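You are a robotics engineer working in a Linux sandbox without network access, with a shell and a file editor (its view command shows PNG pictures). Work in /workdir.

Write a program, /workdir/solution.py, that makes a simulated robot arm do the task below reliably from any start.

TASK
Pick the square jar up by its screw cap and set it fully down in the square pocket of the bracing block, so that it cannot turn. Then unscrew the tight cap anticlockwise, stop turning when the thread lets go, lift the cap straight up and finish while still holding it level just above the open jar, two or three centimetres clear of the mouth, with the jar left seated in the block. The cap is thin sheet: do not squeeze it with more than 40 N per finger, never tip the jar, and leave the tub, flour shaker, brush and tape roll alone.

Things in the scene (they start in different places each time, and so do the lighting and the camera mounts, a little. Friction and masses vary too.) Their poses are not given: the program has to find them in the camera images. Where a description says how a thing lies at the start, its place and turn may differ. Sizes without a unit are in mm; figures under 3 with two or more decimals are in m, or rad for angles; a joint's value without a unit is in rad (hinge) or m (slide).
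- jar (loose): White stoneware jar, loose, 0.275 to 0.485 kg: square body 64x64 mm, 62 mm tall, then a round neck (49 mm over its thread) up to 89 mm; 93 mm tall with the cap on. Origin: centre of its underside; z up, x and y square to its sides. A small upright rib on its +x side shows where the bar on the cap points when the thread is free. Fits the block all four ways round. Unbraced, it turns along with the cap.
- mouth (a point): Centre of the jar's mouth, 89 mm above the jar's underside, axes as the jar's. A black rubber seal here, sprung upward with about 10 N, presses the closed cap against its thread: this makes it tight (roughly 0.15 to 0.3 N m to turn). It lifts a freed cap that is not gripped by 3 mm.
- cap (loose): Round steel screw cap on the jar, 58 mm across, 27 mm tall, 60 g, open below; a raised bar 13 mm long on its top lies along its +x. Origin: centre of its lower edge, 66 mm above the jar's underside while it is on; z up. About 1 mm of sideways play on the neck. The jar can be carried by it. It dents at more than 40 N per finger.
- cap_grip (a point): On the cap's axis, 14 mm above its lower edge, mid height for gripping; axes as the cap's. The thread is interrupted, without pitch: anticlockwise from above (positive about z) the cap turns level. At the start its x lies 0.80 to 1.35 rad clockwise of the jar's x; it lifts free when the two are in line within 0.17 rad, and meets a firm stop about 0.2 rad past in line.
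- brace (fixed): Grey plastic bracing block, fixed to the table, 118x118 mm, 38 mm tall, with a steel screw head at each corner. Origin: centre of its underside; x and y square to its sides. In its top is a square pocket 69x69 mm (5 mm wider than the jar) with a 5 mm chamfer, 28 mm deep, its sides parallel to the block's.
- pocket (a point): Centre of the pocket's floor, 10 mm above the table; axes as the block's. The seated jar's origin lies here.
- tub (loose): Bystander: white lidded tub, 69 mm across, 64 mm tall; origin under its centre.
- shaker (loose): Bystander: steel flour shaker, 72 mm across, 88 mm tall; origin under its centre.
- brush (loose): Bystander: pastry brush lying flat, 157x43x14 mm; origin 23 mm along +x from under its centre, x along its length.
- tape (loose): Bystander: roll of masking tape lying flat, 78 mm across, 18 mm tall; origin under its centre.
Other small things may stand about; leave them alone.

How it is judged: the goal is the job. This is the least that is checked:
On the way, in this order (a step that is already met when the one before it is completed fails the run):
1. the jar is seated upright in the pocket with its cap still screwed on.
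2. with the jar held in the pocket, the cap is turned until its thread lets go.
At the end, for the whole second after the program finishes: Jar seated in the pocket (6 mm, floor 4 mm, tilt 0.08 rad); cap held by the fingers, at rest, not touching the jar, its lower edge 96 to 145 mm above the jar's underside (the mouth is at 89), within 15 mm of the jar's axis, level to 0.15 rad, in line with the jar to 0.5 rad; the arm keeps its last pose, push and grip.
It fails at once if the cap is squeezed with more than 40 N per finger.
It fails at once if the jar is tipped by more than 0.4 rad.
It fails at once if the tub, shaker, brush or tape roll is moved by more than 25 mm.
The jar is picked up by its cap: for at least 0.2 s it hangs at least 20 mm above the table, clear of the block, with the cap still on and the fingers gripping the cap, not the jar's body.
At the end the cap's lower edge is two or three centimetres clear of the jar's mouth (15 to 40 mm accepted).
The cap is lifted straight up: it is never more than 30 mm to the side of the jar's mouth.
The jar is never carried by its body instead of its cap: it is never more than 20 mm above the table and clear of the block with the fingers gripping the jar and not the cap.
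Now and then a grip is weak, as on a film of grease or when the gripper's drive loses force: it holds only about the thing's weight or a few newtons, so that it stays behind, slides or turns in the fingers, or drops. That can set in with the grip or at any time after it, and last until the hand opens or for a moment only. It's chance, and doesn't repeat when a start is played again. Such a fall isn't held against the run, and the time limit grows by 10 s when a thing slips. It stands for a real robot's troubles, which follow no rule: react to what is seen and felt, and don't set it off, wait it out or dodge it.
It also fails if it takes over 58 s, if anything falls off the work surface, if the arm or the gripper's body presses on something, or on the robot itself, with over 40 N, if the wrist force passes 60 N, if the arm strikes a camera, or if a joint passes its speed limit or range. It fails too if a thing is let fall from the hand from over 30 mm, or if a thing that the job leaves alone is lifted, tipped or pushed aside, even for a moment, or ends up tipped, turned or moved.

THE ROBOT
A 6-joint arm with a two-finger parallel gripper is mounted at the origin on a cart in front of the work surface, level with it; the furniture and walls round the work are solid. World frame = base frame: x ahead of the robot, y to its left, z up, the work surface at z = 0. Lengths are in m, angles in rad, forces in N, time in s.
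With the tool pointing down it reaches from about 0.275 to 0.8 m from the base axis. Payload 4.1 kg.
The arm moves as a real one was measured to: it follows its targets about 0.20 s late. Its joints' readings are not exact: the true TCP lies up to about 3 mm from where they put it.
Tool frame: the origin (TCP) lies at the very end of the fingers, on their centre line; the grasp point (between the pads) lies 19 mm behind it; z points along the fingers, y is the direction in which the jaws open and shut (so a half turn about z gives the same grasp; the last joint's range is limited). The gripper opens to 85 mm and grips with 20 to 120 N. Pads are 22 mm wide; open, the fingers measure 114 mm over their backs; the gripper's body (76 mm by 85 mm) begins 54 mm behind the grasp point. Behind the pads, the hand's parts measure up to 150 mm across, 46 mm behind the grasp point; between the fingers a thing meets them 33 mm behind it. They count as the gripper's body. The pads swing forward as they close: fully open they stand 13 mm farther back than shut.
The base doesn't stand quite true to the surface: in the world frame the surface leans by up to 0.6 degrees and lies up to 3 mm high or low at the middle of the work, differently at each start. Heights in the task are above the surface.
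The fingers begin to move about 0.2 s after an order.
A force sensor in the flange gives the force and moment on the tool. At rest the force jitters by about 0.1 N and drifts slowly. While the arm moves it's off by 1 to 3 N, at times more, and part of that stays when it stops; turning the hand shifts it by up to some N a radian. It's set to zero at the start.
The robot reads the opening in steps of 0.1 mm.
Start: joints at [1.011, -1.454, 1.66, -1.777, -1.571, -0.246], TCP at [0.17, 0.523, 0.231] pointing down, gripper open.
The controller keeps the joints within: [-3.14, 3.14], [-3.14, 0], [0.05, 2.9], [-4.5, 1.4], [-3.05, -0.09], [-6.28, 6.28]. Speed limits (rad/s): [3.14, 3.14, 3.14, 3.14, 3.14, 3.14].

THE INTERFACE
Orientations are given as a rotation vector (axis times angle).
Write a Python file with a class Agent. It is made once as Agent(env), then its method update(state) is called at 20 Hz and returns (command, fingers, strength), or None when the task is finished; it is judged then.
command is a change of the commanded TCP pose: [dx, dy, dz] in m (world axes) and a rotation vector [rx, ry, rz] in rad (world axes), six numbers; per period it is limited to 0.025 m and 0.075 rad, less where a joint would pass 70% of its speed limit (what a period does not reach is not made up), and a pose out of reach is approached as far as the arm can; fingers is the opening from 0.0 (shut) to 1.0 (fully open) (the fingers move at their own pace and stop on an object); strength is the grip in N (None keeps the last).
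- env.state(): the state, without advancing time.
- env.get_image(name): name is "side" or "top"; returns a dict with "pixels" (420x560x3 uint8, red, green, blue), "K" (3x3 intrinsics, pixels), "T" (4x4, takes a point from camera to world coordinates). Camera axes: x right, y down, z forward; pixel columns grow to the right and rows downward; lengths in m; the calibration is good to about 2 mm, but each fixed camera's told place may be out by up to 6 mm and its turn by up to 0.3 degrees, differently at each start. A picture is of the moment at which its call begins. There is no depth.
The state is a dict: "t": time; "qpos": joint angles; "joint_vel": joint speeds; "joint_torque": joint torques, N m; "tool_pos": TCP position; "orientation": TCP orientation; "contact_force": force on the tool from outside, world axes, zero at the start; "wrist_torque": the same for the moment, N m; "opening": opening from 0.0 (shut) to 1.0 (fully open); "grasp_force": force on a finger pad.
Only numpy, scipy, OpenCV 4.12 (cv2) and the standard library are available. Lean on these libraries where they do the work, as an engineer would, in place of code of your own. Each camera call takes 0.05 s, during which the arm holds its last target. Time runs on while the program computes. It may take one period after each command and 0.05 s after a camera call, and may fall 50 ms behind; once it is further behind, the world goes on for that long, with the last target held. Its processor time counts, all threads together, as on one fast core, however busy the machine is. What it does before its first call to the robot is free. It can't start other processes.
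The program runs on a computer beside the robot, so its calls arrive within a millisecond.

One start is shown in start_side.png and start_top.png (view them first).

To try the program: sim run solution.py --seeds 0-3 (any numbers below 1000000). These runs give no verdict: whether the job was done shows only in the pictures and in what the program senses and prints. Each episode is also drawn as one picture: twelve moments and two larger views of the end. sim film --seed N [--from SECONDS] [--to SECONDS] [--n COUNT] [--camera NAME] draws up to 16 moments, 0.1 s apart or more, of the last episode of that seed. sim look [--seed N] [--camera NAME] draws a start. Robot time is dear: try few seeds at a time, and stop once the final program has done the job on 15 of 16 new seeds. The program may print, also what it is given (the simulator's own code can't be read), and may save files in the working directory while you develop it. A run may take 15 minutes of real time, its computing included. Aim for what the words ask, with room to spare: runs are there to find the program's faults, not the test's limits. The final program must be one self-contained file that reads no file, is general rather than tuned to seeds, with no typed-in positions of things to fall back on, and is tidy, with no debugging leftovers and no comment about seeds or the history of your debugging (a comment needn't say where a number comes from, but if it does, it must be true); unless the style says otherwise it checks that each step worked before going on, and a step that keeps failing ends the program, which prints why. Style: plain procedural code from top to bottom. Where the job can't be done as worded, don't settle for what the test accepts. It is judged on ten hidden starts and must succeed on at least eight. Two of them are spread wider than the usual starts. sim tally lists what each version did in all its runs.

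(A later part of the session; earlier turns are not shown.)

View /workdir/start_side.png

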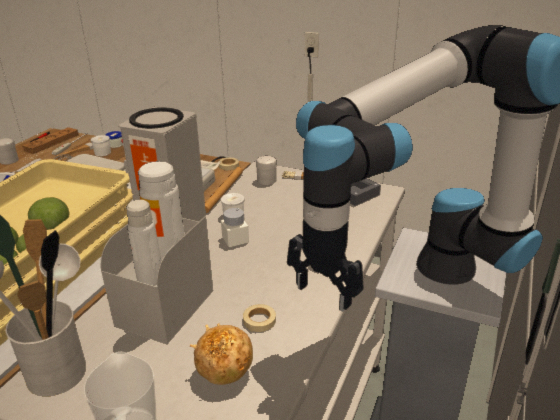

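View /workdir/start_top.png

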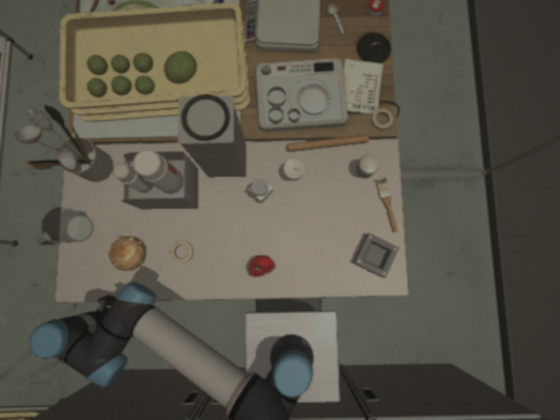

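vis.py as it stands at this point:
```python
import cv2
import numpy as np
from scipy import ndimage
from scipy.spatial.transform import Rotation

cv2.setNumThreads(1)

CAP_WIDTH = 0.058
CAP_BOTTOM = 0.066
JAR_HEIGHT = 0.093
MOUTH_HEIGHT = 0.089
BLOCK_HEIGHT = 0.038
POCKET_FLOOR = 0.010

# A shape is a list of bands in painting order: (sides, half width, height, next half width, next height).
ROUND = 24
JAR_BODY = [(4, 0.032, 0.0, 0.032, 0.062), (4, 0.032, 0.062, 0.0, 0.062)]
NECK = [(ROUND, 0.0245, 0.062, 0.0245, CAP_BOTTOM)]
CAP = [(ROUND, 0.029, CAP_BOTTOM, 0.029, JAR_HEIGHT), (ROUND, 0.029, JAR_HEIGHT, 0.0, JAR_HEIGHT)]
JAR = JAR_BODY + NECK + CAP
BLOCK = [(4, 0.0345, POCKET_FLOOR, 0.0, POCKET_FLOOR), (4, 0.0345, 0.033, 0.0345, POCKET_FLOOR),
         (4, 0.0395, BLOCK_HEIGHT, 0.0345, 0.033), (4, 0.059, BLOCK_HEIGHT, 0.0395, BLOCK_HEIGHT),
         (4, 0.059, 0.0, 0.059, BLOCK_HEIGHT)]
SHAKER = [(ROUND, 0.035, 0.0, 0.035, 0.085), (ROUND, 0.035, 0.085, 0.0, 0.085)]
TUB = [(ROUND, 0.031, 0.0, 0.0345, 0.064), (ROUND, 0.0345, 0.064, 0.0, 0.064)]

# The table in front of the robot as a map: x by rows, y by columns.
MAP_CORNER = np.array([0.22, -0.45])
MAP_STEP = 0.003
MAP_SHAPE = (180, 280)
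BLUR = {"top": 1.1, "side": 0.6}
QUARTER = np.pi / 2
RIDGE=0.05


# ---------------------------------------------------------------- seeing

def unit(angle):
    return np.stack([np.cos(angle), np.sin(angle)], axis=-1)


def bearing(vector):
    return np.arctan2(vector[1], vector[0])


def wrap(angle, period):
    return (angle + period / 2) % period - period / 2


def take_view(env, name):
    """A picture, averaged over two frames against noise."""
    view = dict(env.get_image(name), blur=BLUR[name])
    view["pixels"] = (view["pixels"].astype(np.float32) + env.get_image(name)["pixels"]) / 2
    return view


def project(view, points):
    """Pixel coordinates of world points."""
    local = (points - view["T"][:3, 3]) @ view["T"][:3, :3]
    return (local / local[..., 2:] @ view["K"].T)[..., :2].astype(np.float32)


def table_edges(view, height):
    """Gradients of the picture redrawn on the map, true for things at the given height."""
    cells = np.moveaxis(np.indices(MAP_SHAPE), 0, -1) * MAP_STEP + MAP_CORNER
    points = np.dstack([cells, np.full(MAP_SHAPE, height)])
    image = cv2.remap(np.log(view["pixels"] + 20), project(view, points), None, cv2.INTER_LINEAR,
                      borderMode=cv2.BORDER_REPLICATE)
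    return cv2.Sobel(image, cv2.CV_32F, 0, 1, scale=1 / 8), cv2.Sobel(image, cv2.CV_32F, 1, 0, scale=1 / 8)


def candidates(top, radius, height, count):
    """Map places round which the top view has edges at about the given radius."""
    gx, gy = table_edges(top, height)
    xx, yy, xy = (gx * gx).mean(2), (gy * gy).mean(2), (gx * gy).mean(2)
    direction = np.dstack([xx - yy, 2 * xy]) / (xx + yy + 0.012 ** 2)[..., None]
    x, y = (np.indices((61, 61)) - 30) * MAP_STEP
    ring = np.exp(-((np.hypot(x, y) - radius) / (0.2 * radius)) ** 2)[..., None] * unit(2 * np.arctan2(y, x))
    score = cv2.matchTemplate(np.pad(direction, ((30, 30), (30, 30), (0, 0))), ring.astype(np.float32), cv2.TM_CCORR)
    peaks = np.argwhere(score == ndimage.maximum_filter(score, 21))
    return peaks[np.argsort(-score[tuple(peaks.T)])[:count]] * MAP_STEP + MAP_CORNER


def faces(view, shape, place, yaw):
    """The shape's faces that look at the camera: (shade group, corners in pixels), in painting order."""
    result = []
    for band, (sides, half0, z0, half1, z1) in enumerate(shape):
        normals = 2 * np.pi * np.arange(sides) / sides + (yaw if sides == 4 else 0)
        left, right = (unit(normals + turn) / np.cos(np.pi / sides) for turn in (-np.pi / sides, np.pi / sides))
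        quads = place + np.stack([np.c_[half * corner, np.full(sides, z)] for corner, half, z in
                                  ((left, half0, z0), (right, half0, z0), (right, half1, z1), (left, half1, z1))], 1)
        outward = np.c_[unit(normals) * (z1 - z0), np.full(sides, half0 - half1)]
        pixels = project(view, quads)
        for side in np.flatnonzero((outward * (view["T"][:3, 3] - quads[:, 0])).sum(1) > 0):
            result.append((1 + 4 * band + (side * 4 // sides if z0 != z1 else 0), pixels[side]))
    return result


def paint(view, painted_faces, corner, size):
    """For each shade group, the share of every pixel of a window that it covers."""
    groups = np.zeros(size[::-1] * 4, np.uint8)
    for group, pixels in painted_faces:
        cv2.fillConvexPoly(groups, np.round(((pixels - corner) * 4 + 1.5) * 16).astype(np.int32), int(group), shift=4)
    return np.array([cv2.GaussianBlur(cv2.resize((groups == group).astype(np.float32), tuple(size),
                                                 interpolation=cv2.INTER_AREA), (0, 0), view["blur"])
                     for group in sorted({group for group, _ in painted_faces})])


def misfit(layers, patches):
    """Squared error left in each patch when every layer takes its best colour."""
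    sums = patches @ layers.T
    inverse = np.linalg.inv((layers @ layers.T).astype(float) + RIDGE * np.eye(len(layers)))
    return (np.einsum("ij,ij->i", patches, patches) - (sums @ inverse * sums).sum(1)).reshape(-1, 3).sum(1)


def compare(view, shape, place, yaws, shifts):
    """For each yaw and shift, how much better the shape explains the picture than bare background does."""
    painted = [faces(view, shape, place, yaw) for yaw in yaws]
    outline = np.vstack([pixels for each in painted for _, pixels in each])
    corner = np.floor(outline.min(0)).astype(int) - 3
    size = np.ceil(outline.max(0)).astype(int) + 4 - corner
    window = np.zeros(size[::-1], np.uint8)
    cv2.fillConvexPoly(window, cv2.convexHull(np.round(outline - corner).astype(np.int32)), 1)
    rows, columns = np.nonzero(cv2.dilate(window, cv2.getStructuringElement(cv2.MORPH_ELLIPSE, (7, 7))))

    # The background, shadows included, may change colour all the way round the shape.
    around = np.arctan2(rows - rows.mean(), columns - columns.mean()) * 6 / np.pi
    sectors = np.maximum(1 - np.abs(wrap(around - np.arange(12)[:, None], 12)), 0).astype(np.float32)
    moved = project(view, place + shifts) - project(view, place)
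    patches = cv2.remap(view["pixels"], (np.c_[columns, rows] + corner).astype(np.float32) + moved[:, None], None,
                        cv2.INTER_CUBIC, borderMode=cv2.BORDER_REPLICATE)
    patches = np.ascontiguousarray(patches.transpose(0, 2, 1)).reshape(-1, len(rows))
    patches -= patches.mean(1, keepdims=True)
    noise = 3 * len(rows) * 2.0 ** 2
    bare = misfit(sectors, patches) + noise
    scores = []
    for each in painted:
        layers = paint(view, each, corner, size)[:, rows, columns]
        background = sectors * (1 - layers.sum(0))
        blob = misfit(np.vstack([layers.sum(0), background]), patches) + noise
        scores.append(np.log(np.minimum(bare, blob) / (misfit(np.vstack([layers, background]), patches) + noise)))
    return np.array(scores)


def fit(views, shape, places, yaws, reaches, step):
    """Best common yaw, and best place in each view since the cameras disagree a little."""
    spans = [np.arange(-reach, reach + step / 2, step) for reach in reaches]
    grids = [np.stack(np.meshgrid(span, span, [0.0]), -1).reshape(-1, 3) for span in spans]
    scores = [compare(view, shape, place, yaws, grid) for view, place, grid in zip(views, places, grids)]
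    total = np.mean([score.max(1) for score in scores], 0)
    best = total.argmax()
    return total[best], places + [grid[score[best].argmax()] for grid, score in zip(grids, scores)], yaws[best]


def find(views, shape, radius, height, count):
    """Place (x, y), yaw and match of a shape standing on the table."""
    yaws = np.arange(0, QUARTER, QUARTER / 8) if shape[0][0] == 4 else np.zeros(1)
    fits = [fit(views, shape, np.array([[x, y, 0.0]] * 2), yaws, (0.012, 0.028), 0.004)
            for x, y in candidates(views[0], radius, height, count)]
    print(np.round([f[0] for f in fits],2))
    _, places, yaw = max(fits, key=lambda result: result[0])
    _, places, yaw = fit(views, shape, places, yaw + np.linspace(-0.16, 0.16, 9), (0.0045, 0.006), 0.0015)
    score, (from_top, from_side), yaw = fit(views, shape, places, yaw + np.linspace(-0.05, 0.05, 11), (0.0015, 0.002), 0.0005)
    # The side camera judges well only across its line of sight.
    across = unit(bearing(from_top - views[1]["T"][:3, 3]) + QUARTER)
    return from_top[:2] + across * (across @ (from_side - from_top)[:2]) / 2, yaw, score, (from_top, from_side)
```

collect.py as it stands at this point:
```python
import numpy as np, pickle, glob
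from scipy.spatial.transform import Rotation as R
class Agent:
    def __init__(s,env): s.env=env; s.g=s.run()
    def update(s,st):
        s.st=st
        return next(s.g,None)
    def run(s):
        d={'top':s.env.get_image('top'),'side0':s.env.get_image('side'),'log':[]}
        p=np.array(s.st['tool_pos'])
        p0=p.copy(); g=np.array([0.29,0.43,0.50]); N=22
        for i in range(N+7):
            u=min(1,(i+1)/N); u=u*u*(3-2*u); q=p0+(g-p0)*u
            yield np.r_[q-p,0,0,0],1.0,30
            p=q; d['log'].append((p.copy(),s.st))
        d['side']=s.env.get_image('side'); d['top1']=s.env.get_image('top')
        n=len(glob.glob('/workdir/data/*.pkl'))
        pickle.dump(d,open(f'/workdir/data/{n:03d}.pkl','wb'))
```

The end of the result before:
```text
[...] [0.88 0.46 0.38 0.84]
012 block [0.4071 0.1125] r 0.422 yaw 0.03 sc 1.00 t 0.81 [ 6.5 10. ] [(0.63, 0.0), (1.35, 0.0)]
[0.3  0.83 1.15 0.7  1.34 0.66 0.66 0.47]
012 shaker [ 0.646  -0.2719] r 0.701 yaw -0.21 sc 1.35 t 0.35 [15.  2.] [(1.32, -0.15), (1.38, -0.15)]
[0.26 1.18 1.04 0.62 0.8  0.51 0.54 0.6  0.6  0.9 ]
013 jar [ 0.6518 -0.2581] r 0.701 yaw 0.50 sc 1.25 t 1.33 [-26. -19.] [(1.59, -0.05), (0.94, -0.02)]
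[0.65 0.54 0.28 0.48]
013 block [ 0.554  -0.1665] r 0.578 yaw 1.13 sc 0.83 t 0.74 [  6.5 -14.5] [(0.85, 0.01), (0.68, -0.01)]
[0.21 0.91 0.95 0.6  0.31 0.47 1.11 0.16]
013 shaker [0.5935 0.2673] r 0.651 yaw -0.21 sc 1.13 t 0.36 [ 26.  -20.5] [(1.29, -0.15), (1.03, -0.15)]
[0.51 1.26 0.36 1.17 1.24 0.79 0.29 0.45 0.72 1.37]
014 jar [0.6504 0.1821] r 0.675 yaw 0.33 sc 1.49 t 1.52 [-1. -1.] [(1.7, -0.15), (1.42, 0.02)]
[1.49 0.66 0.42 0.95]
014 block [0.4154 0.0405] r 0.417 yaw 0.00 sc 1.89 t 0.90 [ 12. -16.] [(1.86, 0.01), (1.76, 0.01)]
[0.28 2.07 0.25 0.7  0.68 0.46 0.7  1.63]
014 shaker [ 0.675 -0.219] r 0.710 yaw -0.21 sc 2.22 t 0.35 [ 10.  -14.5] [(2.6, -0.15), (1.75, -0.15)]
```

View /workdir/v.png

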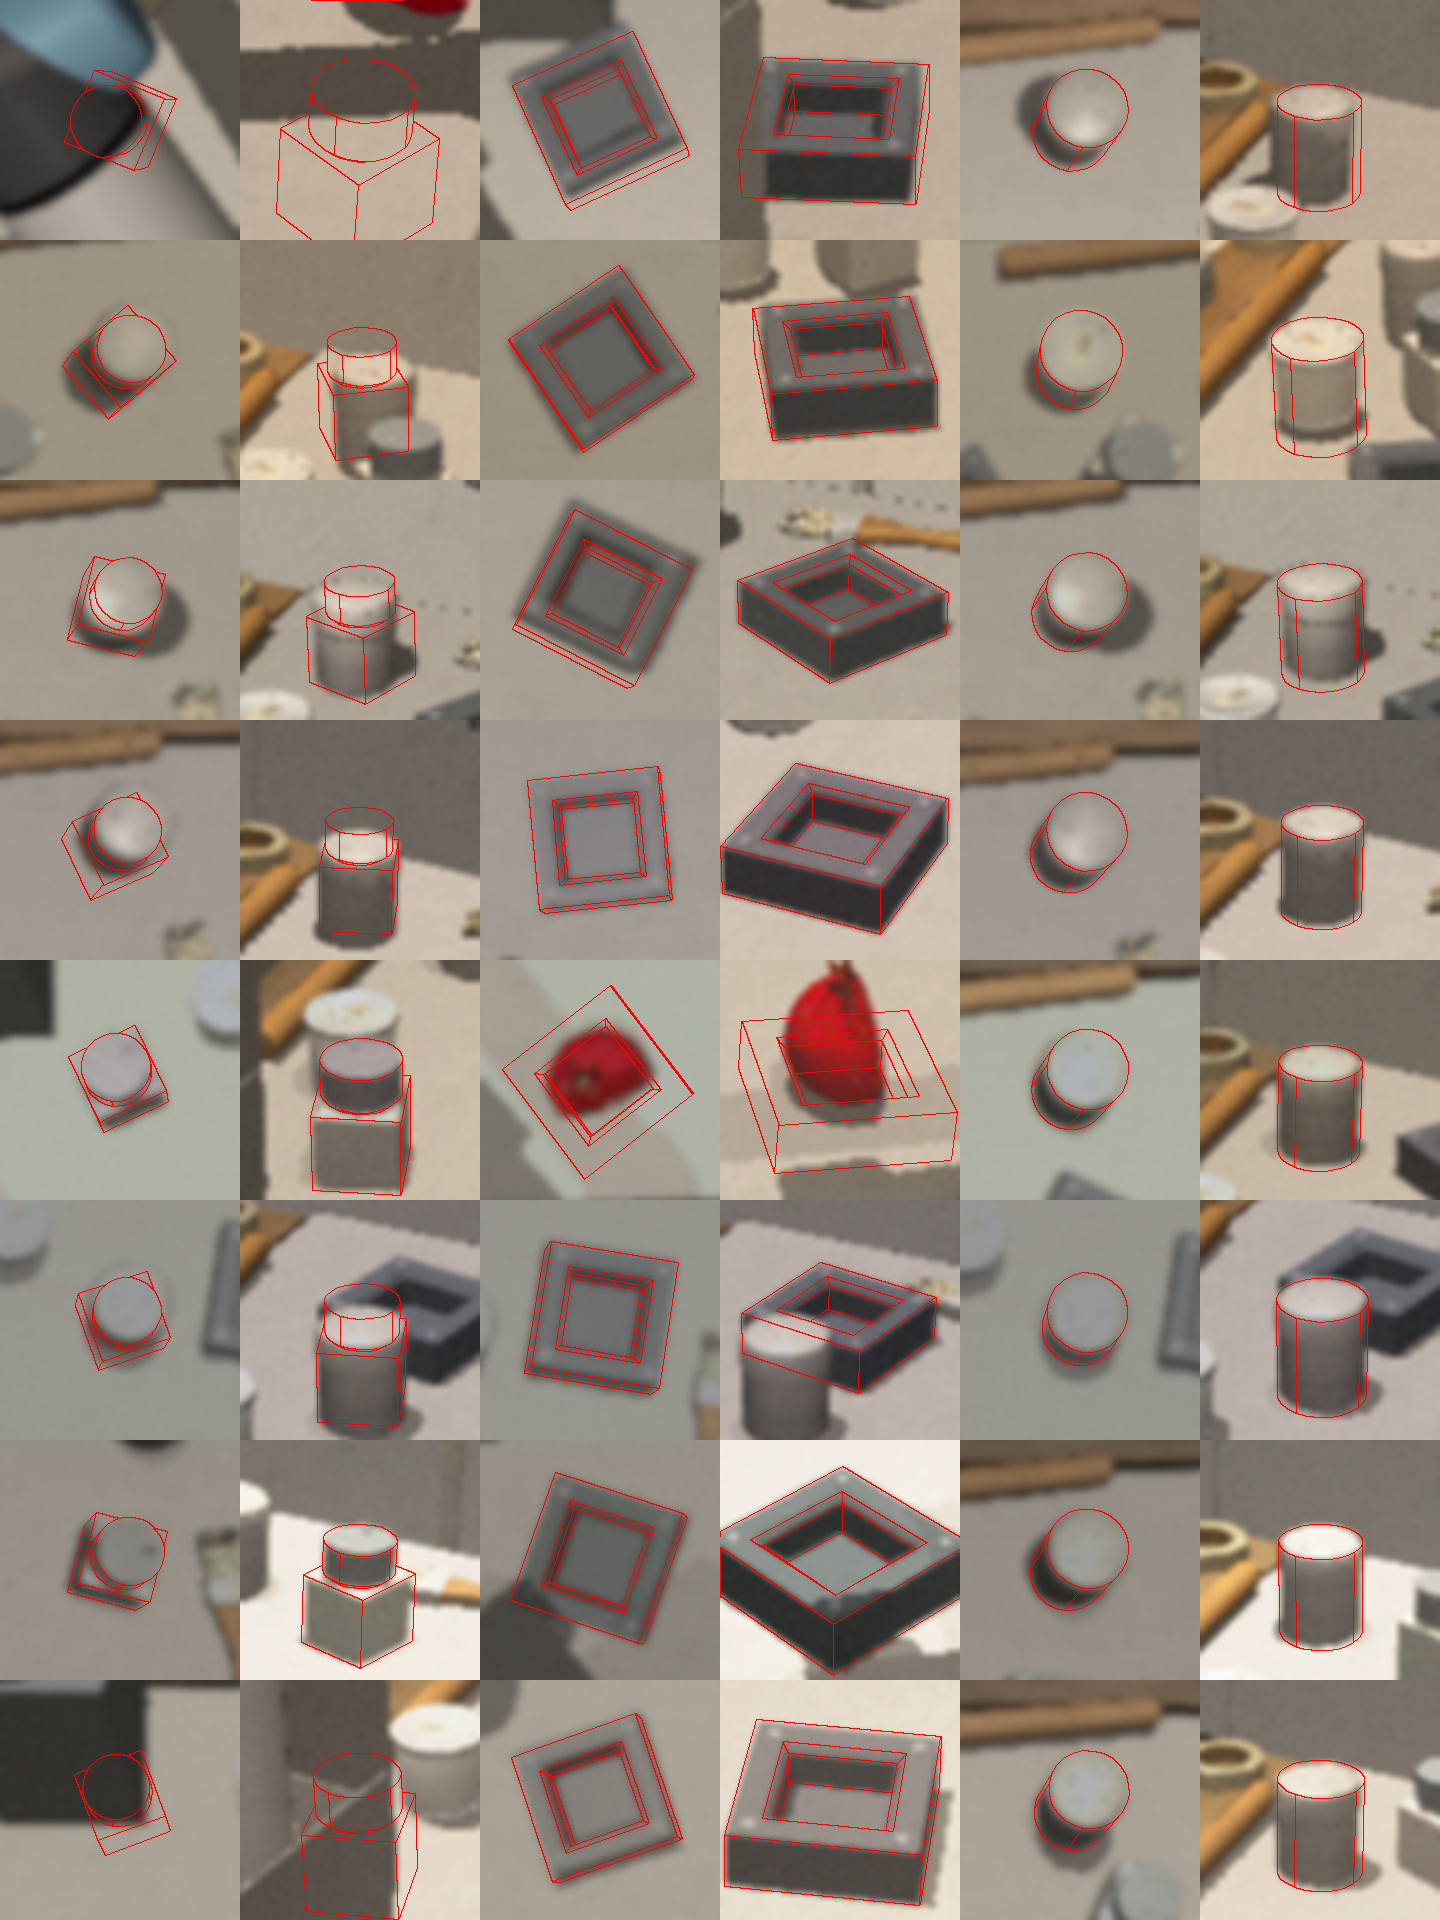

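```bash
cd /workdir; python3 - <<'E'
s=open('vis.py').read()
s=s.replace("""        background = sectors * (1 - layers.sum(0))
        blob = misfit(np.vstack([layers.sum(0), background]), patches) + noise
        scores.append(np.log(np.minimum(bare, blob) / (misfit(np.vstack([layers, background]), patches) + noise)))""",
"""        score = np.log(bare / (misfit(np.vstack([layers, sectors * (1 - layers.sum(0))]), patches) + noise))
        if shape is JAR and view["name"] == "side":
            groups = np.array(sorted({group for group, _ in each}))
            shoulder, wall, lid = (grey @ w / w.sum() for w in (layers[(groups - 1) // 4 == band].sum(0) ** 3 for band in (1, 3, 4)))
            view['c']=(np.log(shoulder / wall),np.log(lid/wall))
            score *= np.clip(np.log(shoulder / wall) / 0.2, 0, 1)
        scores.append(score)""")
s=s.replace("    patches = np.asc","    grey = patches.mean(2).clip(1)\n    patches = np.asc").replace("blur=BLUR[name]","name=name").replace('view["blur"]','BLUR[view["name"]]')
open('vis.py','w').write(s)
E
cat > tv2.py <<'E'
from vis import *
import pickle,glob,time
np.set_printoptions(precision=2,suppress=True,linewidth=200)
for f in sorted(glob.glob('data/*.pkl')):
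    d=pickle.load(open(f,'rb')); V=[]
    for k in ('top1','side'):
        v=dict(d[k],name=k.strip('1')); v['pixels']=v['pixels'].astype(np.float32); V.append(v)
    out=[]
    for i,(x,y) in enumerate(candidates(V[0],.032,.07,16)):
        P=np.array([[x,y,0.]]*2)
        s0,pl,yaw=fit(V,JAR,P,np.arange(0,QUARTER,QUARTER/8),(.012,.028),.004)
        s,pl,yaw=fit(V,JAR,pl,yaw+np.linspace(-.15,.15,7),(.004,.004),.001)
        e=[float(compare(V[k],JAR,pl[k],[yaw],np.zeros((1,3)))[0,0]) for k in (0,1)]
        c=np.ravel(V[1]['c'])
        r=[]
        for sh in (SHAKER,TUB):
            _,q,_=fit(V,sh,P,np.zeros(1),(.012,.028),.004); r.append(fit(V,sh,q,np.zeros(1),(.004,.004),.001)[0])
        out.append((s,i,s0,pl[0][:2],np.array(e),c,np.array(r),np.hypot(*(pl[0][:2]-[x,y]))))
    print(f)
    for o in sorted(out,key=lambda o:-o[0])[:4]: print('   %.2f #%d coarse %.2f'%o[:3],*o[3:7],'%.3f'%o[7])
E
OMP_NUM_THREADS=1 OPENBLAS_NUM_THREADS=1 python3 tv2.py
```

```text
data/000.pkl
   1.47 #3 coarse 1.33 [0.38 0.36] [2.27 0.6 ] [ 0.21 -0.6 ] [1.63 1.37] 0.019
   1.47 #9 coarse 1.33 [0.71 0.13] [2.35 0.44] [ 0.15 -0.04] [1.72 1.93] 0.003
   1.46 #4 coarse 1.31 [0.55 0.16] [1.56 1.24] [0.29 0.71] [1.   1.04] 0.018
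   1.45 #0 coarse 1.41 [0.32 0.1 ] [1.99 0.75] [0.17 0.54] [1.39 1.48] 0.001
data/001.pkl
   1.67 #8 coarse 1.54 [0.72 0.13] [2.37 0.87] [ 0.16 -0.01] [1.72 1.8 ] 0.001
   1.65 #5 coarse 1.67 [0.66 0.2 ] [2.96 0.42] [0.19 0.12] [1.92 2.29] 0.006
   1.54 #14 coarse 1.52 [0.59 0.29] [2.77 0.37] [ 0.2  -0.01] [2.2  2.13] 0.003
   1.43 #4 coarse 1.43 [ 0.54 -0.11] [0.94 1.68] [0.65 0.6 ] [0.85 0.86] 0.010
data/002.pkl
   1.40 #10 coarse 1.29 [ 0.28 -0.01] [2.23 0.53] [0.19 0.66] [1.74 1.68] 0.004
   1.36 #2 coarse 1.38 [0.32 0.11] [1.65 0.92] [0.21 0.63] [1.29 1.35] 0.003
   1.33 #14 coarse 1.23 [0.29 0.18] [2.35 0.55] [0.19 0.32] [1.38 1.47] 0.014
   1.26 #9 coarse 1.25 [0.67 0.19] [2.43 0.2 ] [0.2  0.38] [1.29 1.95] 0.009
data/003.pkl
   1.63 #8 coarse 1.60 [0.66 0.18] [2.87 0.48] [0.2 0.1] [1.94 2.17] 0.011
   1.58 #15 coarse 1.46 [ 0.39 -0.17] [1.19 1.91] [0.93 0.8 ] [0.45 0.53] 0.011
   1.50 #2 coarse 1.42 [0.32 0.09] [1.72 1.04] [0.2  0.43] [1.5  1.65] 0.014
   1.47 #13 coarse 1.26 [0.28 0.19] [2.24 0.81] [0.38 0.25] [1.26 1.43] 0.014
data/004.pkl
   2.11 #5 coarse 2.16 [0.59 0.1 ] [2.06 1.9 ] [0.81 0.72] [0.97 1.  ] 0.011
   1.77 #11 coarse 1.72 [0.71 0.12] [2.49 1.07] [ 0.19 -0.12] [1.83 1.95] 0.001
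   1.71 #8 coarse 1.49 [0.26 0.21] [2.56 0.91] [0.4  0.23] [1.32 1.26] 0.012
   1.69 #14 coarse 1.67 [0.66 0.19] [3.1  0.48] [0.22 0.18] [1.94 2.35] 0.009
data/005.pkl
   1.88 #10 coarse 1.86 [0.72 0.12] [2.69 1.04] [ 0.2  -0.15] [1.77 1.83] 0.001
   1.55 #5 coarse 1.55 [0.66 0.18] [2.84 0.39] [0.2  0.13] [1.82 2.17] 0.007
   1.44 #1 coarse 1.42 [0.32 0.09] [1.76 0.97] [0.2 0.4] [1.47 1.44] 0.003
   1.32 #11 coarse 1.06 [0.67 0.26] [2.67 0.13] [0.06 0.22] [1.98 2.35] 0.016
data/006.pkl
   2.38 #5 coarse 2.12 [ 0.54 -0.22] [2.4  2.06] [0.85 0.78] [0.85 1.01] 0.007
   1.82 #8 coarse 1.70 [0.67 0.19] [2.96 0.52] [ 0.22 -0.08] [1.92 2.13] 0.018
   1.44 #12 coarse 1.04 [0.68 0.26] [2.67 0.25] [ 0.19 -0.01] [2.18 2.23] 0.016
   1.36 #6 coarse 1.28 [0.25 0.32] [2.25 0.39] [ 0.42 -0.04] [1.36 1.4 ] 0.004
data/007.pkl
   1.54 #8 coarse 1.60 [0.67 0.19] [3.04 0.27] [0.18 0.12] [1.81 2.26] 0.007
   1.47 #9 coarse 1.06 [0.68 0.26] [2.63 0.33] [0.2  0.12] [2.04 2.43] 0.016
   1.47 #7 coarse 1.49 [ 0.55 -0.25] [1.29 1.55] [0.77 0.7 ] [0.74 0.82] 0.012
   1.35 #6 coarse 1.14 [ 0.59 -0.27] [1.75 1.02] [0.61 0.62] [0.75 0.96] 0.011
data/008.pkl
   1.93 #13 coarse 1.61 [0.67 0.19] [3.3  0.33] [0.16 0.05] [1.89 2.24] 0.017
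   1.46 #14 coarse 1.28 [0.66 0.27] [1.68 1.09] [ 0.15 -0.01] [2.23 2.26] 0.018
   1.42 #15 coarse 1.38 [0.71 0.12] [2.36 0.44] [ 0.2  -0.17] [1.25 1.31] 0.005
   1.29 #9 coarse 1.02 [0.45 0.07] [1.66 1.  ] [0.21 0.24] [1.09 1.15] 0.018
data/009.pkl
   1.90 #8 coarse 1.88 [0.72 0.12] [2.49 1.24] [ 0.2  -0.23] [1.84 1.96] 0.000
   1.72 #9 coarse 1.66 [0.66 0.19] [2.95 0.58] [0.21 0.21] [1.98 2.21] 0.009
   1.70 #15 coarse 1.58 [0.59 0.28] [1.99 1.46] [ 0.22 -0.13] [2.31 2.18] 0.004
   1.66 #4 coarse 1.53 [0.43 0.03] [1.11 2.15] [0.72 0.9 ] [1.16 1.2 ] 0.008
data/010.pkl
   2.04 #8 coarse 1.96 [ 0.58 -0.08] [1.96 2.01] [0.87 0.93] [1.62 1.77] 0.013
   1.85 #10 coarse 1.78 [0.72 0.11] [2.48 1.24] [0.22 0.  ] [1.91 2.05] 0.003
   1.69 #9 coarse 1.71 [0.66 0.18] [2.91 0.52] [0.2  0.21] [2.04 2.14] 0.007
   1.66 #11 coarse 1.26 [0.67 0.26] [1.58 1.62] [ 0.2  -0.02] [2.29 2.43] 0.016
data/011.pkl
   1.70 #8 coarse 1.63 [0.71 0.12] [2.33 0.89] [ 0.2 -0.1] [1.64 1.72] 0.003
   1.58 #7 coarse 1.65 [0.66 0.19] [2.84 0.38] [0.21 0.19] [1.81 2.27] 0.009
   1.45 #5 coarse 1.36 [0.49 0.14] [1.27 1.55] [0.78 0.57] [0.92 0.9 ] 0.010
   1.34 #13 coarse 1.07 [0.67 0.27] [2.59 0.11] [0.05 0.19] [2.17 1.95] 0.016
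data/012.pkl
   1.57 #9 coarse 1.45 [0.7  0.21] [2.15 0.93] [ 0.16 -0.02] [1.71 1.86] 0.004
   1.44 #12 coarse 1.50 [0.43 0.17] [2.15 0.59] [0.2  0.19] [1.15 1.26] 0.005
   1.36 #1 coarse 1.29 [ 0.66 -0.19] [2.29 0.43] [0.22 0.18] [1.57 1.52] 0.004
   1.31 #6 coarse 1.23 [0.4  0.14] [1.55 1.04] [0.54 0.21] [1.23 1.22] 0.007
data/013.pkl
   1.45 #14 coarse 1.04 [0.68 0.26] [2.62 0.3 ] [0.19 0.05] [1.97 2.45] 0.016
   1.39 #9 coarse 1.42 [0.6  0.28] [2.18 0.53] [ 0.2 -0. ] [2.03 2.17] 0.011
   1.39 #8 coarse 1.31 [0.43 0.07] [1.61 1.08] [0.55 0.19] [0.79 0.97] 0.011
   1.11 #2 coarse 1.05 [ 0.66 -0.07] [1.58 0.56] [ 0.21 -0.52] [1.24 1.46] 0.004
data/014.pkl
   1.99 #9 coarse 1.74 [0.67 0.2 ] [3.46 0.54] [0.18 0.34] [1.96 2.36] 0.020
   1.92 #8 coarse 1.89 [0.71 0.13] [2.66 1.25] [ 0.2  -0.01] [1.81 1.83] 0.004
   1.84 #4 coarse 1.57 [ 0.44 -0.14] [1.78 2.02] [0.89 0.95] [1.59 1.28] 0.006
   1.83 #5 coarse 1.68 [0.59 0.29] [1.74 1.9 ] [ 0.21 -0.01] [2.18 2.23] 0.013
```

```bash
cd /workdir; python3 - <<'E'
s=open('vis.py').read()
s=s.replace("np.clip(np.log(shoulder / wall) / 0.2, 0, 1)","np.clip((np.log(shoulder / wall) - 0.15) / 0.3, 0, 1)")
s=s.replace("def faces(",'''def cap_candidates(side, count):
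    """Map places where the side view shows a dark cap wall between a lighter lid and a white shoulder."""
    cells = np.moveaxis(np.indices(MAP_SHAPE), 0, -1) * MAP_STEP + MAP_CORNER
    facing = bearing((side["T"][:2, 3] - cells).T).T
    grey = np.log(side["pixels"].mean(2) + 5)

    def shade(radius, height, turn):
        points = np.dstack([cells + radius * unit(facing + turn), np.full(MAP_SHAPE, height)])
        return cv2.remap(grey, project(side, points), None, cv2.INTER_LINEAR)

    turns = np.linspace(-0.9, 0.9, 7)
    wall = np.array([(shade(0.029, 0.072, turn) + shade(0.029, 0.085, turn)) / 2 for turn in turns])
    shoulder = np.array([shade(0.032, 0.062, turn) for turn in turns])
    lid = np.array([shade(0.022, JAR_HEIGHT, turn) for turn in turns])
    flanks = [np.abs(shade(0.040, 0.082, turn) - shade(0.029, 0.079, 0.55 * turn)) for turn in (-QUARTER, QUARTER)]
    score = np.prod(np.clip([(shoulder - wall).mean(0), (lid - wall).mean(0) + 0.1, np.min(flanks, 0) + 0.1], 0, 0.9), 0)
    peaks = np.argwhere(score == ndimage.maximum_filter(score, 21))
    return peaks[np.argsort(-score[tuple(peaks.T)])[:count]] * MAP_STEP + MAP_CORNER


def faces(''')
open('vis.py','w').write(s)
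s=open('tv2.py').read()
s=s.replace("candidates(V[0],.032,.07,16)","cap_candidates(V[1],14)").replace("(.012,.028)","(.032,.012)").replace("[:4]:","[:3]:")
open('tv2.py','w').write(s)
E
OMP_NUM_THREADS=1 OPENBLAS_NUM_THREADS=1 python3 tv2.py
```

```text
data/000.pkl
   1.80 #5 coarse 1.73 [0.33 0.21] [2.84 0.95] [0.44 0.23] [1.49 1.43] 0.050
   1.60 #1 coarse 1.54 [0.54 0.19] [2.24 0.89] [0.42 0.82] [1.14 1.1 ] 0.031
   1.54 #8 coarse 1.53 [0.61 0.09] [2.47 0.55] [0.45 0.26] [1.39 1.61] 0.031
data/001.pkl
   1.78 #4 coarse 1.67 [0.45 0.15] [2.22 1.34] [0.45 0.55] [0.94 1.5 ] 0.021
   1.73 #2 coarse 1.53 [0.45 0.15] [2.05 1.24] [0.45 0.52] [1.05 1.38] 0.036
   1.58 #0 coarse 1.57 [0.45 0.07] [2.15 0.9 ] [0.45 0.7 ] [1.3  1.11] 0.032
data/002.pkl
   1.30 #10 coarse 1.29 [0.24 0.24] [2.46 0.21] [ 0.38 -0.18] [1.11 1.07] 0.027
   1.29 #4 coarse 1.17 [0.29 0.17] [2.33 0.41] [ 0.68 -0.28] [1.17 1.3 ] 0.015
   1.25 #12 coarse 1.22 [0.51 0.25] [ 2.59 -0.  ] [ 0.05 -0.19] [0.84 0.9 ] 0.026
data/003.pkl
   1.57 #0 coarse 1.53 [ 0.39 -0.17] [1.19 1.94] [0.94 0.8 ] [0.72 0.86] 0.001
   1.55 #7 coarse 1.31 [ 0.66 -0.18] [2.02 1.13] [0.6  0.04] [1.25 1.69] 0.046
   1.51 #5 coarse 1.46 [0.29 0.19] [2.35 0.78] [0.49 0.3 ] [1.32 1.45] 0.027
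data/004.pkl
   2.11 #0 coarse 1.96 [0.59 0.1 ] [2.02 1.9 ] [0.81 0.72] [1.04 1.07] 0.007
   1.63 #6 coarse 1.48 [0.26 0.21] [2.48 0.9 ] [0.46 0.24] [1.37 1.25] 0.043
   1.37 #1 coarse 1.14 [ 0.49 -0.21] [2.07 0.45] [0.33 0.56] [1.19 1.29] 0.026
data/005.pkl
   1.74 #0 coarse 1.59 [0.53 0.24] [2.13 1.62] [0.71 0.67] [1.18 1.35] 0.002
   1.70 #2 coarse 1.59 [0.32 0.17] [2.48 1.04] [0.89 0.16] [1.23 1.37] 0.036
   1.37 #5 coarse 1.15 [ 0.51 -0.02] [2.05 0.92] [0.44 0.13] [1.25 1.49] 0.033
data/006.pkl
   2.40 #0 coarse 2.10 [ 0.54 -0.22] [2.4  2.11] [0.85 0.78] [0.86 1.  ] 0.004
   1.54 #6 coarse 1.37 [ 0.6  -0.17] [1.82 1.43] [0.53 0.04] [0.75 1.39] 0.037
   1.33 #7 coarse 1.22 [0.58 0.05] [1.26 1.48] [0.47 0.14] [1.05 1.37] 0.035
data/007.pkl
   1.90 #9 coarse 1.78 [0.6  0.19] [2.44 1.23] [0.45 0.11] [1.71 1.91] 0.036
   1.47 #3 coarse 1.50 [ 0.55 -0.25] [1.28 1.56] [0.77 0.7 ] [0.86 0.79] 0.029
   1.43 #1 coarse 1.14 [0.31 0.36] [2.2  1.04] [0.45 0.57] [1.1  1.24] 0.020
data/008.pkl
   1.58 #0 coarse 1.56 [ 0.55 -0.22] [2.55 0.76] [0.38 0.44] [1.24 1.99] 0.031
   1.37 #1 coarse 1.15 [0.57 0.01] [1.92 0.79] [0.42 0.43] [1.2  1.88] 0.030
   1.31 #5 coarse 1.16 [0.45 0.08] [1.81 0.73] [0.38 0.22] [1.17 1.16] 0.006
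data/009.pkl
   1.66 #0 coarse 1.50 [0.43 0.03] [1.11 2.15] [0.72 0.9 ] [1.15 1.19] 0.021
   1.60 #5 coarse 1.29 [ 0.6  -0.19] [1.84 1.3 ] [0.59 0.07] [0.79 1.46] 0.039
   1.53 #7 coarse 1.44 [0.62 0.12] [2.18 0.99] [0.44 0.11] [1.08 1.68] 0.032
data/010.pkl
   2.01 #0 coarse 1.91 [ 0.58 -0.08] [2.01 2.01] [0.87 0.93] [1.61 1.78] 0.013
   1.38 #8 coarse 1.23 [0.5 0.2] [1.49 1.47] [0.45 1.05] [0.69 1.07] 0.036
   1.37 #6 coarse 1.40 [0.29 0.17] [1.69 1.15] [0.76 0.08] [1.06 1.18] 0.013
data/011.pkl
   1.69 #9 coarse 1.47 [ 0.64 -0.19] [2.43 0.86] [0.58 0.12] [1.32 1.7 ] 0.035
   1.57 #4 coarse 1.59 [0.28 0.18] [2.18 1.  ] [0.71 0.09] [1.11 1.29] 0.020
   1.47 #0 coarse 1.35 [0.51 0.14] [1.32 1.55] [0.78 0.57] [0.92 0.88] 0.019
data/012.pkl
   1.50 #11 coarse 1.41 [ 0.59 -0.1 ] [2.29 0.81] [0.58 0.32] [1.44 1.67] 0.032
   1.45 #6 coarse 1.42 [0.38 0.17] [1.65 1.1 ] [0.51 0.12] [1.26 1.22] 0.022
   1.34 #8 coarse 1.24 [ 0.49 -0.01] [2.27 0.41] [0.45 0.5 ] [1.14 1.64] 0.024
data/013.pkl
   1.38 #1 coarse 1.28 [0.43 0.07] [1.55 1.15] [0.55 0.21] [0.77 0.92] 0.004
   1.37 #9 coarse 1.34 [0.49 0.37] [ 2.97 -0.  ] [0.12 0.1 ] [1.09 1.04] 0.026
   1.10 #2 coarse 1.02 [ 0.56 -0.03] [2.05 0.19] [0.36 0.45] [1.03 1.41] 0.026
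data/014.pkl
   1.71 #6 coarse 1.52 [ 0.63 -0.14] [2.46 0.92] [ 0.85 -0.03] [1.38 1.87] 0.017
   1.62 #7 coarse 1.42 [0.57 0.03] [2.13 0.91] [0.45 0.14] [1.32 1.74] 0.040
   1.45 #0 coarse 1.58 [ 0.42 -0.12] [0.81 2.02] [0.9  0.94] [1.5  1.27] 0.018
```

```bash
cd /workdir; python3 - <<'E'
s=open('vis.py').read()
a=s.index("def take_view"); 
s=s[:a]+'''def project(view, points):
    """Pixel coordinates of world points."""
    local = (points - view["T"][:3, 3]) @ view["T"][:3, :3]
    return (local / local[..., 2:] @ view["K"].T)[..., :2].astype(np.float32)


def edges(image):
    """Edge direction as (cos, sin) of its double angle times squared contrast, and squared contrast."""
    gx, gy = (cv2.Sobel(image, cv2.CV_32F, dx, 1 - dx, scale=1 / 8) for dx in (1, 0))
    xx, yy, xy = (np.einsum("ijk,ijk->ij", a, b) for a, b in ((gx, gx), (gy, gy), (gx, gy)))
    return np.dstack([xx - yy, 2 * xy]), xx + yy


def make_view(view, name):
    view = dict(view, name=name)
    view["pixels"] = view["pixels"].astype(np.float32)
    view["grey"] = np.log(view["pixels"].mean(2) + 5)
    direction, view["contrast"] = edges(cv2.GaussianBlur(np.log(view["pixels"] + 20), (0, 0), 0.5))
    view["edges"] = direction / (view["contrast"] + FAINT[name] ** 2)[..., None]
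    return view


def faces(view, shape, place, yaw):
    """The shape's faces that look at the camera: (shade group, corners in pixels), in painting order."""
    result = []
    for band, (sides, half0, z0, half1, z1) in enumerate(shape):
        normals = 2 * np.pi * np.arange(sides) / sides + (yaw if sides == 4 else 0)
        left, right = (unit(normals + turn) / np.cos(np.pi / sides) for turn in (-np.pi / sides, np.pi / sides))
        quads = np.empty((sides, 4, 3))
        quads[..., :2] = np.stack([half0 * left, half0 * right, half1 * right, half1 * left], 1)
        quads[..., 2] = z0, z0, z1, z1
        quads += place
        sight = view["T"][:3, 3] - quads[:, 0]
        facing = (unit(normals) * sight[:, :2]).sum(1) * (z1 - z0) + sight[:, 2] * (half0 - half1) > 0
        pixels = project(view, quads)
        for side in np.flatnonzero(facing):
            result.append((1 + 4 * band + (side if sides == 4 and z0 != z1 else 0), pixels[side]))
    return result


def bounds(outline):
    corner = np.floor(outline.min(0)).astype(int) - 3
    return corner, np.ceil(outline.max(0)).astype(int) + 4 - corner


def paint(view, shape_faces, corner, size):
    """The shade groups, and the share of every pixel of a window that each covers."""
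    canvas = np.zeros(size[::-1] * 4, np.uint8)
    for group, pixels in shape_faces:
        cv2.fillConvexPoly(canvas, (((pixels - corner) * 4 + 1.5) * 16).astype(np.int32), int(group), shift=4)
    groups = np.unique([group for group, _ in shape_faces])
    layers = np.dstack([cv2.resize(cv2.inRange(canvas, int(group), int(group)), tuple(size), interpolation=cv2.INTER_AREA)
                        for group in groups])
    return groups, cv2.GaussianBlur(layers.astype(np.float32) / 255, (0, 0), BLUR[view["name"]])


def edge_match(view, shape, places, yaw):
    """How well the picture's edges follow the shape's at each of a patch of places."""
    middle = places.mean((0, 1))
    shape_faces = faces(view, shape, middle, yaw)
    corner, size = bounds(np.vstack([pixels for _, pixels in shape_faces]))
    groups, layers = paint(view, shape_faces, corner, size)
    corners = project(view, places) - project(view, middle) + corner
    first, span = bounds(corners.reshape(-1, 2))
    rows, columns = (np.arange(first[i], first[i] + span[i] + size[i]) for i in (1, 0))

    def respond(image, template):
        crop = image.take(rows, 0, mode="clip").take(columns, 1, mode="clip")
        response = cv2.matchTemplate(crop, template, cv2.TM_CCORR)
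        return cv2.remap(response, (corners - first).astype(np.float32), None, cv2.INTER_LINEAR)

    direction, contrast = edges(np.dstack([layers, 1 - layers.sum(2)]))
    score = respond(view["edges"], direction / contrast.sum()).clip(0)
    if shape is JAR and view["name"] == "side":
        shoulder, wall = (layers[..., groups == 1 + 4 * band].sum(2) ** 3 for band in (1, 3))
        score *= np.clip((respond(view["grey"], shoulder / shoulder.sum() - wall / wall.sum()) - 0.1) / 0.3, 0, 1)
    return score


def search(views, shape):
    yaws = np.arange(0, QUARTER, QUARTER / 6) if shape[0][0] == 4 else np.zeros(1)
    top, side = np.zeros((2, len(yaws)) + MAP_SHAPE, np.float32)
    for view, scores in zip(views, (top, side)):
        for row in range(0, MAP_SHAPE[0], TILE):
            for column in range(0, MAP_SHAPE[1], TILE):
                tile = np.s_[row:row + TILE, column:column + TILE]
                for score, yaw in zip(scores, yaws):
                    score[tile] = edge_match(view, shape, MAP[tile], yaw)
    return top, side, yaws
'''
s=s.replace("MAP_SHAPE = (180, 280)","MAP_SHAPE = (180, 288)\nTILE=36\nMAP = np.dstack([np.moveaxis(np.indices(MAP_SHAPE), 0, -1) * MAP_STEP + MAP_CORNER, np.zeros(MAP_SHAPE)])\nFAINT={'top':.015,'side':.035}")
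import shutil; shutil.copy('vis.py','vis_region.py')
open('vis.py','w').write(s)
E
cat > tv2.py <<'E'
from vis import *
import pickle,glob,time
np.set_printoptions(precision=2,suppress=True,linewidth=200)
for f in sorted(glob.glob('data/*.pkl')):
    d=pickle.load(open(f,'rb')); V=[make_view(d['top1'],'top'),make_view(d['side'],'side')]
    for n,sh in (('jar',JAR),('block',BLOCK),('shaker',SHAKER)):
        t=time.process_time();top,side,yaws=search(V,sh);t=time.process_time()-t
        sm=ndimage.maximum_filter(side,(1,15,21)); S=np.sqrt(top*sm); b=S.max(0)
        peaks=np.argwhere(b==ndimage.maximum_filter(b,31)); peaks=peaks[np.argsort(-b[tuple(peaks.T)])[:3]]
        print(f[5:8],n,'%.2f'%t,*['| %.2f (%.2f %.2f) %s'%(b[i,j],top[S[:,i,j].argmax(),i,j],sm[S[:,i,j].argmax(),i,j],MAP[i,j,:2]) for i,j in peaks])
E
OMP_NUM_THREADS=1 OPENBLAS_NUM_THREADS=1 python3 tv2.py | sort -k2,2 -s
```

```text
000 block 3.22 | 0.65 (0.73 0.58) [0.57 0.18] | 0.30 (0.41 0.22) [0.4  0.38] | 0.26 (0.30 0.23) [ 0.7  -0.22]
001 block 3.28 | 0.78 (0.81 0.75) [0.49 0.05] | 0.27 (0.33 0.22) [ 0.66 -0.07] | 0.22 (0.20 0.25) [ 0.63 -0.23]
000 jar 3.08 | 0.57 (0.51 0.63) [ 0.47 -0.13] | 0.34 (0.41 0.27) [0.39 0.38] | 0.31 (0.51 0.19) [0.56 0.17]
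001 jar 3.01 | 0.48 (0.41 0.58) [ 0.54 -0.11] | 0.38 (0.60 0.24) [0.48 0.06] | 0.25 (0.48 0.13) [0.43 0.34]
000 shaker 0.39 | 0.61 (0.61 0.60) [ 0.68 -0.21] | 0.55 (0.70 0.44) [ 0.65 -0.04] | 0.49 (0.60 0.41) [0.38 0.37]
Traceback (most recent call last):
  File "/workdir/tv2.py", line 7, in <module>
    t=time.process_time();top,side,yaws=search(V,sh);t=time.process_time()-t
                                        ~~~~~~^^^^^^
  File "/workdir/vis.py", line 140, in search
    score[tile] = edge_match(view, shape, MAP[tile], yaw)
                  ~~~~~~~~~~^^^^^^^^^^^^^^^^^^^^^^^^^^^^^
  File "/workdir/vis.py", line 124, in edge_match
    direction, contrast = edges(np.dstack([layers, 1 - layers.sum(2)]))
                                                       ~~~~~~~~~~^^^
numpy.exceptions.AxisError: axis 2 is out of bounds for array of dimension 2
```

```bash
cd /workdir; sed -i 's/MAP_SHAPE = (180, 288)/MAP_SHAPE = (156, 260)/; s/TILE=36/TILE=52/; s/\[0.22, -0.45\]/[0.25, -0.42]/; s/return groups, cv2.GaussianBlur(\(.*\))$/return groups, np.atleast_3d(cv2.GaussianBlur(\1))/' vis.py
OMP_NUM_THREADS=1 OPENBLAS_NUM_THREADS=1 python3 tv2.py | sort -k2,2 -s
```

```text
000 block 1.21 | 0.65 (0.73 0.57) [0.57 0.18] | 0.26 (0.27 0.24) [ 0.7  -0.22] | 0.24 (0.25 0.23) [0.39 0.36]
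001 block 1.32 | 0.76 (0.80 0.72) [0.49 0.05] | 0.25 (0.34 0.19) [ 0.66 -0.07] | 0.22 (0.20 0.24) [0.44 0.34]
002 block 1.32 | 0.75 (0.81 0.70) [ 0.48 -0.17] | 0.26 (0.26 0.27) [ 0.68 -0.25] | 0.25 (0.31 0.21) [ 0.66 -0.06]
003 block 1.36 | 0.71 (0.71 0.71) [0.51 0.15] | 0.31 (0.35 0.27) [0.41 0.34] | 0.22 (0.25 0.19) [ 0.7  -0.28]
004 block 1.39 | 0.76 (0.85 0.69) [ 0.5  -0.24] | 0.24 (0.31 0.19) [ 0.69 -0.25] | 0.23 (0.18 0.29) [0.6 0.1]
005 block 1.27 | 0.60 (0.72 0.51) [ 0.58 -0.23] | 0.24 (0.23 0.26) [ 0.58 -0.35] | 0.22 (0.24 0.21) [ 0.44 -0.38]
006 block 1.25 | 0.74 (0.74 0.74) [0.42 0.24] | 0.25 (0.30 0.22) [ 0.7  -0.27] | 0.23 (0.23 0.22) [ 0.46 -0.38]
007 block 1.21 | 0.70 (0.80 0.62) [0.42 0.26] | 0.26 (0.31 0.21) [ 0.7  -0.23] | 0.21 (0.25 0.17) [0.7  0.03]
008 block 1.05 | 0.66 (0.77 0.56) [ 0.34 -0.25] | 0.22 (0.25 0.19) [0.42 0.28] | 0.19 (0.18 0.21) [ 0.57 -0.31]
009 block 1.16 | 0.80 (0.82 0.78) [ 0.44 -0.22] | 0.23 (0.28 0.19) [ 0.69 -0.03] | 0.22 (0.24 0.20) [ 0.67 -0.29]
010 block 1.09 | 0.74 (0.76 0.72) [0.52 0.09] | 0.22 (0.23 0.22) [ 0.67 -0.01] | 0.21 (0.21 0.21) [ 0.26 -0.35]
011 block 0.97 | 0.72 (0.75 0.69) [ 0.45 -0.17] | 0.29 (0.25 0.35) [ 0.43 -0.27] | 0.22 (0.30 0.16) [ 0.69 -0.28]
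012 block 0.99 | 0.68 (0.73 0.63) [0.4  0.12] | 0.26 (0.29 0.23) [ 0.69 -0.1 ] | 0.22 (0.21 0.22) [0.44 0.31]
013 block 1.47 | 0.63 (0.70 0.57) [ 0.56 -0.18] | 0.28 (0.34 0.24) [ 0.68 -0.07] | 0.26 (0.32 0.21) [0.38 0.35]
014 block 1.45 | 0.78 (0.84 0.73) [0.41 0.04] | 0.24 (0.34 0.17) [ 0.69 -0.23] | 0.23 (0.21 0.24) [ 0.26 -0.33]
000 jar 1.38 | 0.59 (0.55 0.63) [ 0.47 -0.12] | 0.30 (0.50 0.19) [0.56 0.18] | 0.27 (0.24 0.31) [0.54 0.32]
001 jar 1.36 | 0.46 (0.36 0.58) [ 0.55 -0.11] | 0.34 (0.59 0.20) [0.48 0.05] | 0.25 (0.54 0.11) [ 0.63 -0.22]
002 jar 1.39 | 0.50 (0.49 0.52) [0.58 0.17] | 0.24 (0.22 0.25) [ 0.62 -0.09] | 0.23 (0.25 0.22) [0.28 0.17]
003 jar 1.37 | 0.48 (0.37 0.63) [ 0.39 -0.17] | 0.38 (0.61 0.24) [0.51 0.14] | 0.29 (0.28 0.30) [0.27 0.18]
004 jar 1.42 | 0.59 (0.48 0.71) [0.59 0.1 ] | 0.26 (0.31 0.21) [0.27 0.2 ] | 0.20 (0.28 0.14) [ 0.67 -0.01]
005 jar 1.40 | 0.52 (0.44 0.60) [0.53 0.23] | 0.26 (0.49 0.14) [ 0.56 -0.22] | 0.20 (0.14 0.27) [0.26 0.17]
006 jar 1.30 | 0.54 (0.50 0.58) [ 0.54 -0.22] | 0.23 (0.36 0.15) [0.42 0.25] | 0.22 (0.25 0.19) [0.43 0.32]
007 jar 1.13 | 0.55 (0.51 0.59) [ 0.58 -0.27] | 0.28 (0.48 0.17) [0.69 0.04] | 0.25 (0.45 0.14) [0.41 0.27]
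008 jar 1.24 | 0.35 (0.35 0.35) [0.43 0.07] | 0.16 (0.36 0.07) [0.35 0.16] | 0.13 (0.25 0.07) [ 0.34 -0.22]
009 jar 1.14 | 0.53 (0.50 0.56) [0.43 0.05] | 0.31 (0.42 0.22) [ 0.44 -0.19] | 0.20 (0.28 0.14) [ 0.68 -0.03]
010 jar 1.15 | 0.50 (0.39 0.65) [ 0.58 -0.08] | 0.33 (0.58 0.19) [0.51 0.09] | 0.32 (0.34 0.31) [0.3  0.21]
011 jar 0.98 | 0.49 (0.37 0.66) [0.5  0.14] | 0.36 (0.50 0.25) [ 0.44 -0.16] | 0.24 (0.43 0.14) [0.41 0.32]
012 jar 0.86 | 0.46 (0.40 0.52) [ 0.52 -0.14] | 0.37 (0.48 0.28) [0.4  0.12] | 0.27 (0.44 0.17) [0.43 0.32]
013 jar 1.32 | 0.47 (0.43 0.52) [0.43 0.06] | 0.26 (0.34 0.20) [ 0.47 -0.07] | 0.19 (0.13 0.28) [0.72 0.12]
014 jar 1.50 | 0.53 (0.44 0.63) [ 0.43 -0.12] | 0.42 (0.62 0.28) [0.41 0.05] | 0.27 (0.23 0.31) [ 0.4  -0.05]
000 shaker 0.17 | 0.59 (0.60 0.59) [ 0.68 -0.21] | 0.55 (0.67 0.45) [ 0.65 -0.05] | 0.46 (0.49 0.42) [ 0.47 -0.11]
001 shaker 0.17 | 0.62 (0.68 0.58) [ 0.63 -0.22] | 0.58 (0.66 0.50) [ 0.64 -0.06] | 0.43 (0.43 0.42) [ 0.54 -0.1 ]
002 shaker 0.17 | 0.59 (0.69 0.50) [ 0.66 -0.25] | 0.41 (0.74 0.22) [0.45 0.35] | 0.40 (0.66 0.24) [ 0.64 -0.06]
003 shaker 0.18 | 0.75 (0.68 0.83) [ 0.69 -0.26] | 0.61 (0.73 0.50) [ 0.66 -0.01] | 0.51 (0.77 0.34) [0.31 0.09]
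004 shaker 0.18 | 0.69 (0.63 0.75) [ 0.66 -0.24] | 0.60 (0.62 0.59) [ 0.66 -0.  ] | 0.50 (0.78 0.33) [0.31 0.1 ]
005 shaker 0.16 | 0.71 (0.68 0.74) [ 0.56 -0.09] | 0.56 (0.61 0.51) [0.64 0.02] | 0.48 (0.75 0.31) [0.31 0.1 ]
006 shaker 0.16 | 0.72 (0.68 0.76) [ 0.69 -0.26] | 0.58 (0.73 0.47) [ 0.63 -0.01] | 0.46 (0.47 0.45) [ 0.54 -0.21]
007 shaker 0.16 | 0.69 (0.64 0.74) [ 0.69 -0.21] | 0.49 (0.66 0.36) [0.69 0.04] | 0.44 (0.45 0.43) [ 0.58 -0.26]
008 shaker 0.14 | 0.53 (0.63 0.44) [ 0.62 -0.27] | 0.47 (0.50 0.43) [ 0.65 -0.01] | 0.37 (0.61 0.23) [0.35 0.16]
009 shaker 0.15 | 0.74 (0.64 0.85) [ 0.65 -0.28] | 0.52 (0.56 0.48) [ 0.67 -0.01] | 0.51 (0.49 0.52) [0.42 0.04]
010 shaker 0.12 | 0.71 (0.67 0.77) [ 0.62 -0.28] | 0.66 (0.68 0.63) [0.66 0.  ] | 0.49 (0.72 0.34) [0.31 0.09]
011 shaker 0.11 | 0.70 (0.66 0.74) [ 0.67 -0.26] | 0.55 (0.70 0.44) [ 0.67 -0.03] | 0.45 (0.73 0.28) [0.31 0.1 ]
012 shaker 0.13 | 0.64 (0.58 0.70) [ 0.64 -0.27] | 0.44 (0.63 0.30) [ 0.68 -0.1 ] | 0.41 (0.44 0.37) [0.39 0.14]
013 shaker 0.17 | 0.48 (0.67 0.35) [ 0.68 -0.26] | 0.44 (0.63 0.31) [ 0.66 -0.07] | 0.42 (0.73 0.24) [0.37 0.32]
014 shaker 0.17 | 0.67 (0.59 0.76) [ 0.68 -0.22] | 0.49 (0.41 0.57) [ 0.41 -0.12] | 0.45 (0.44 0.47) [ 0.62 -0.01]
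```

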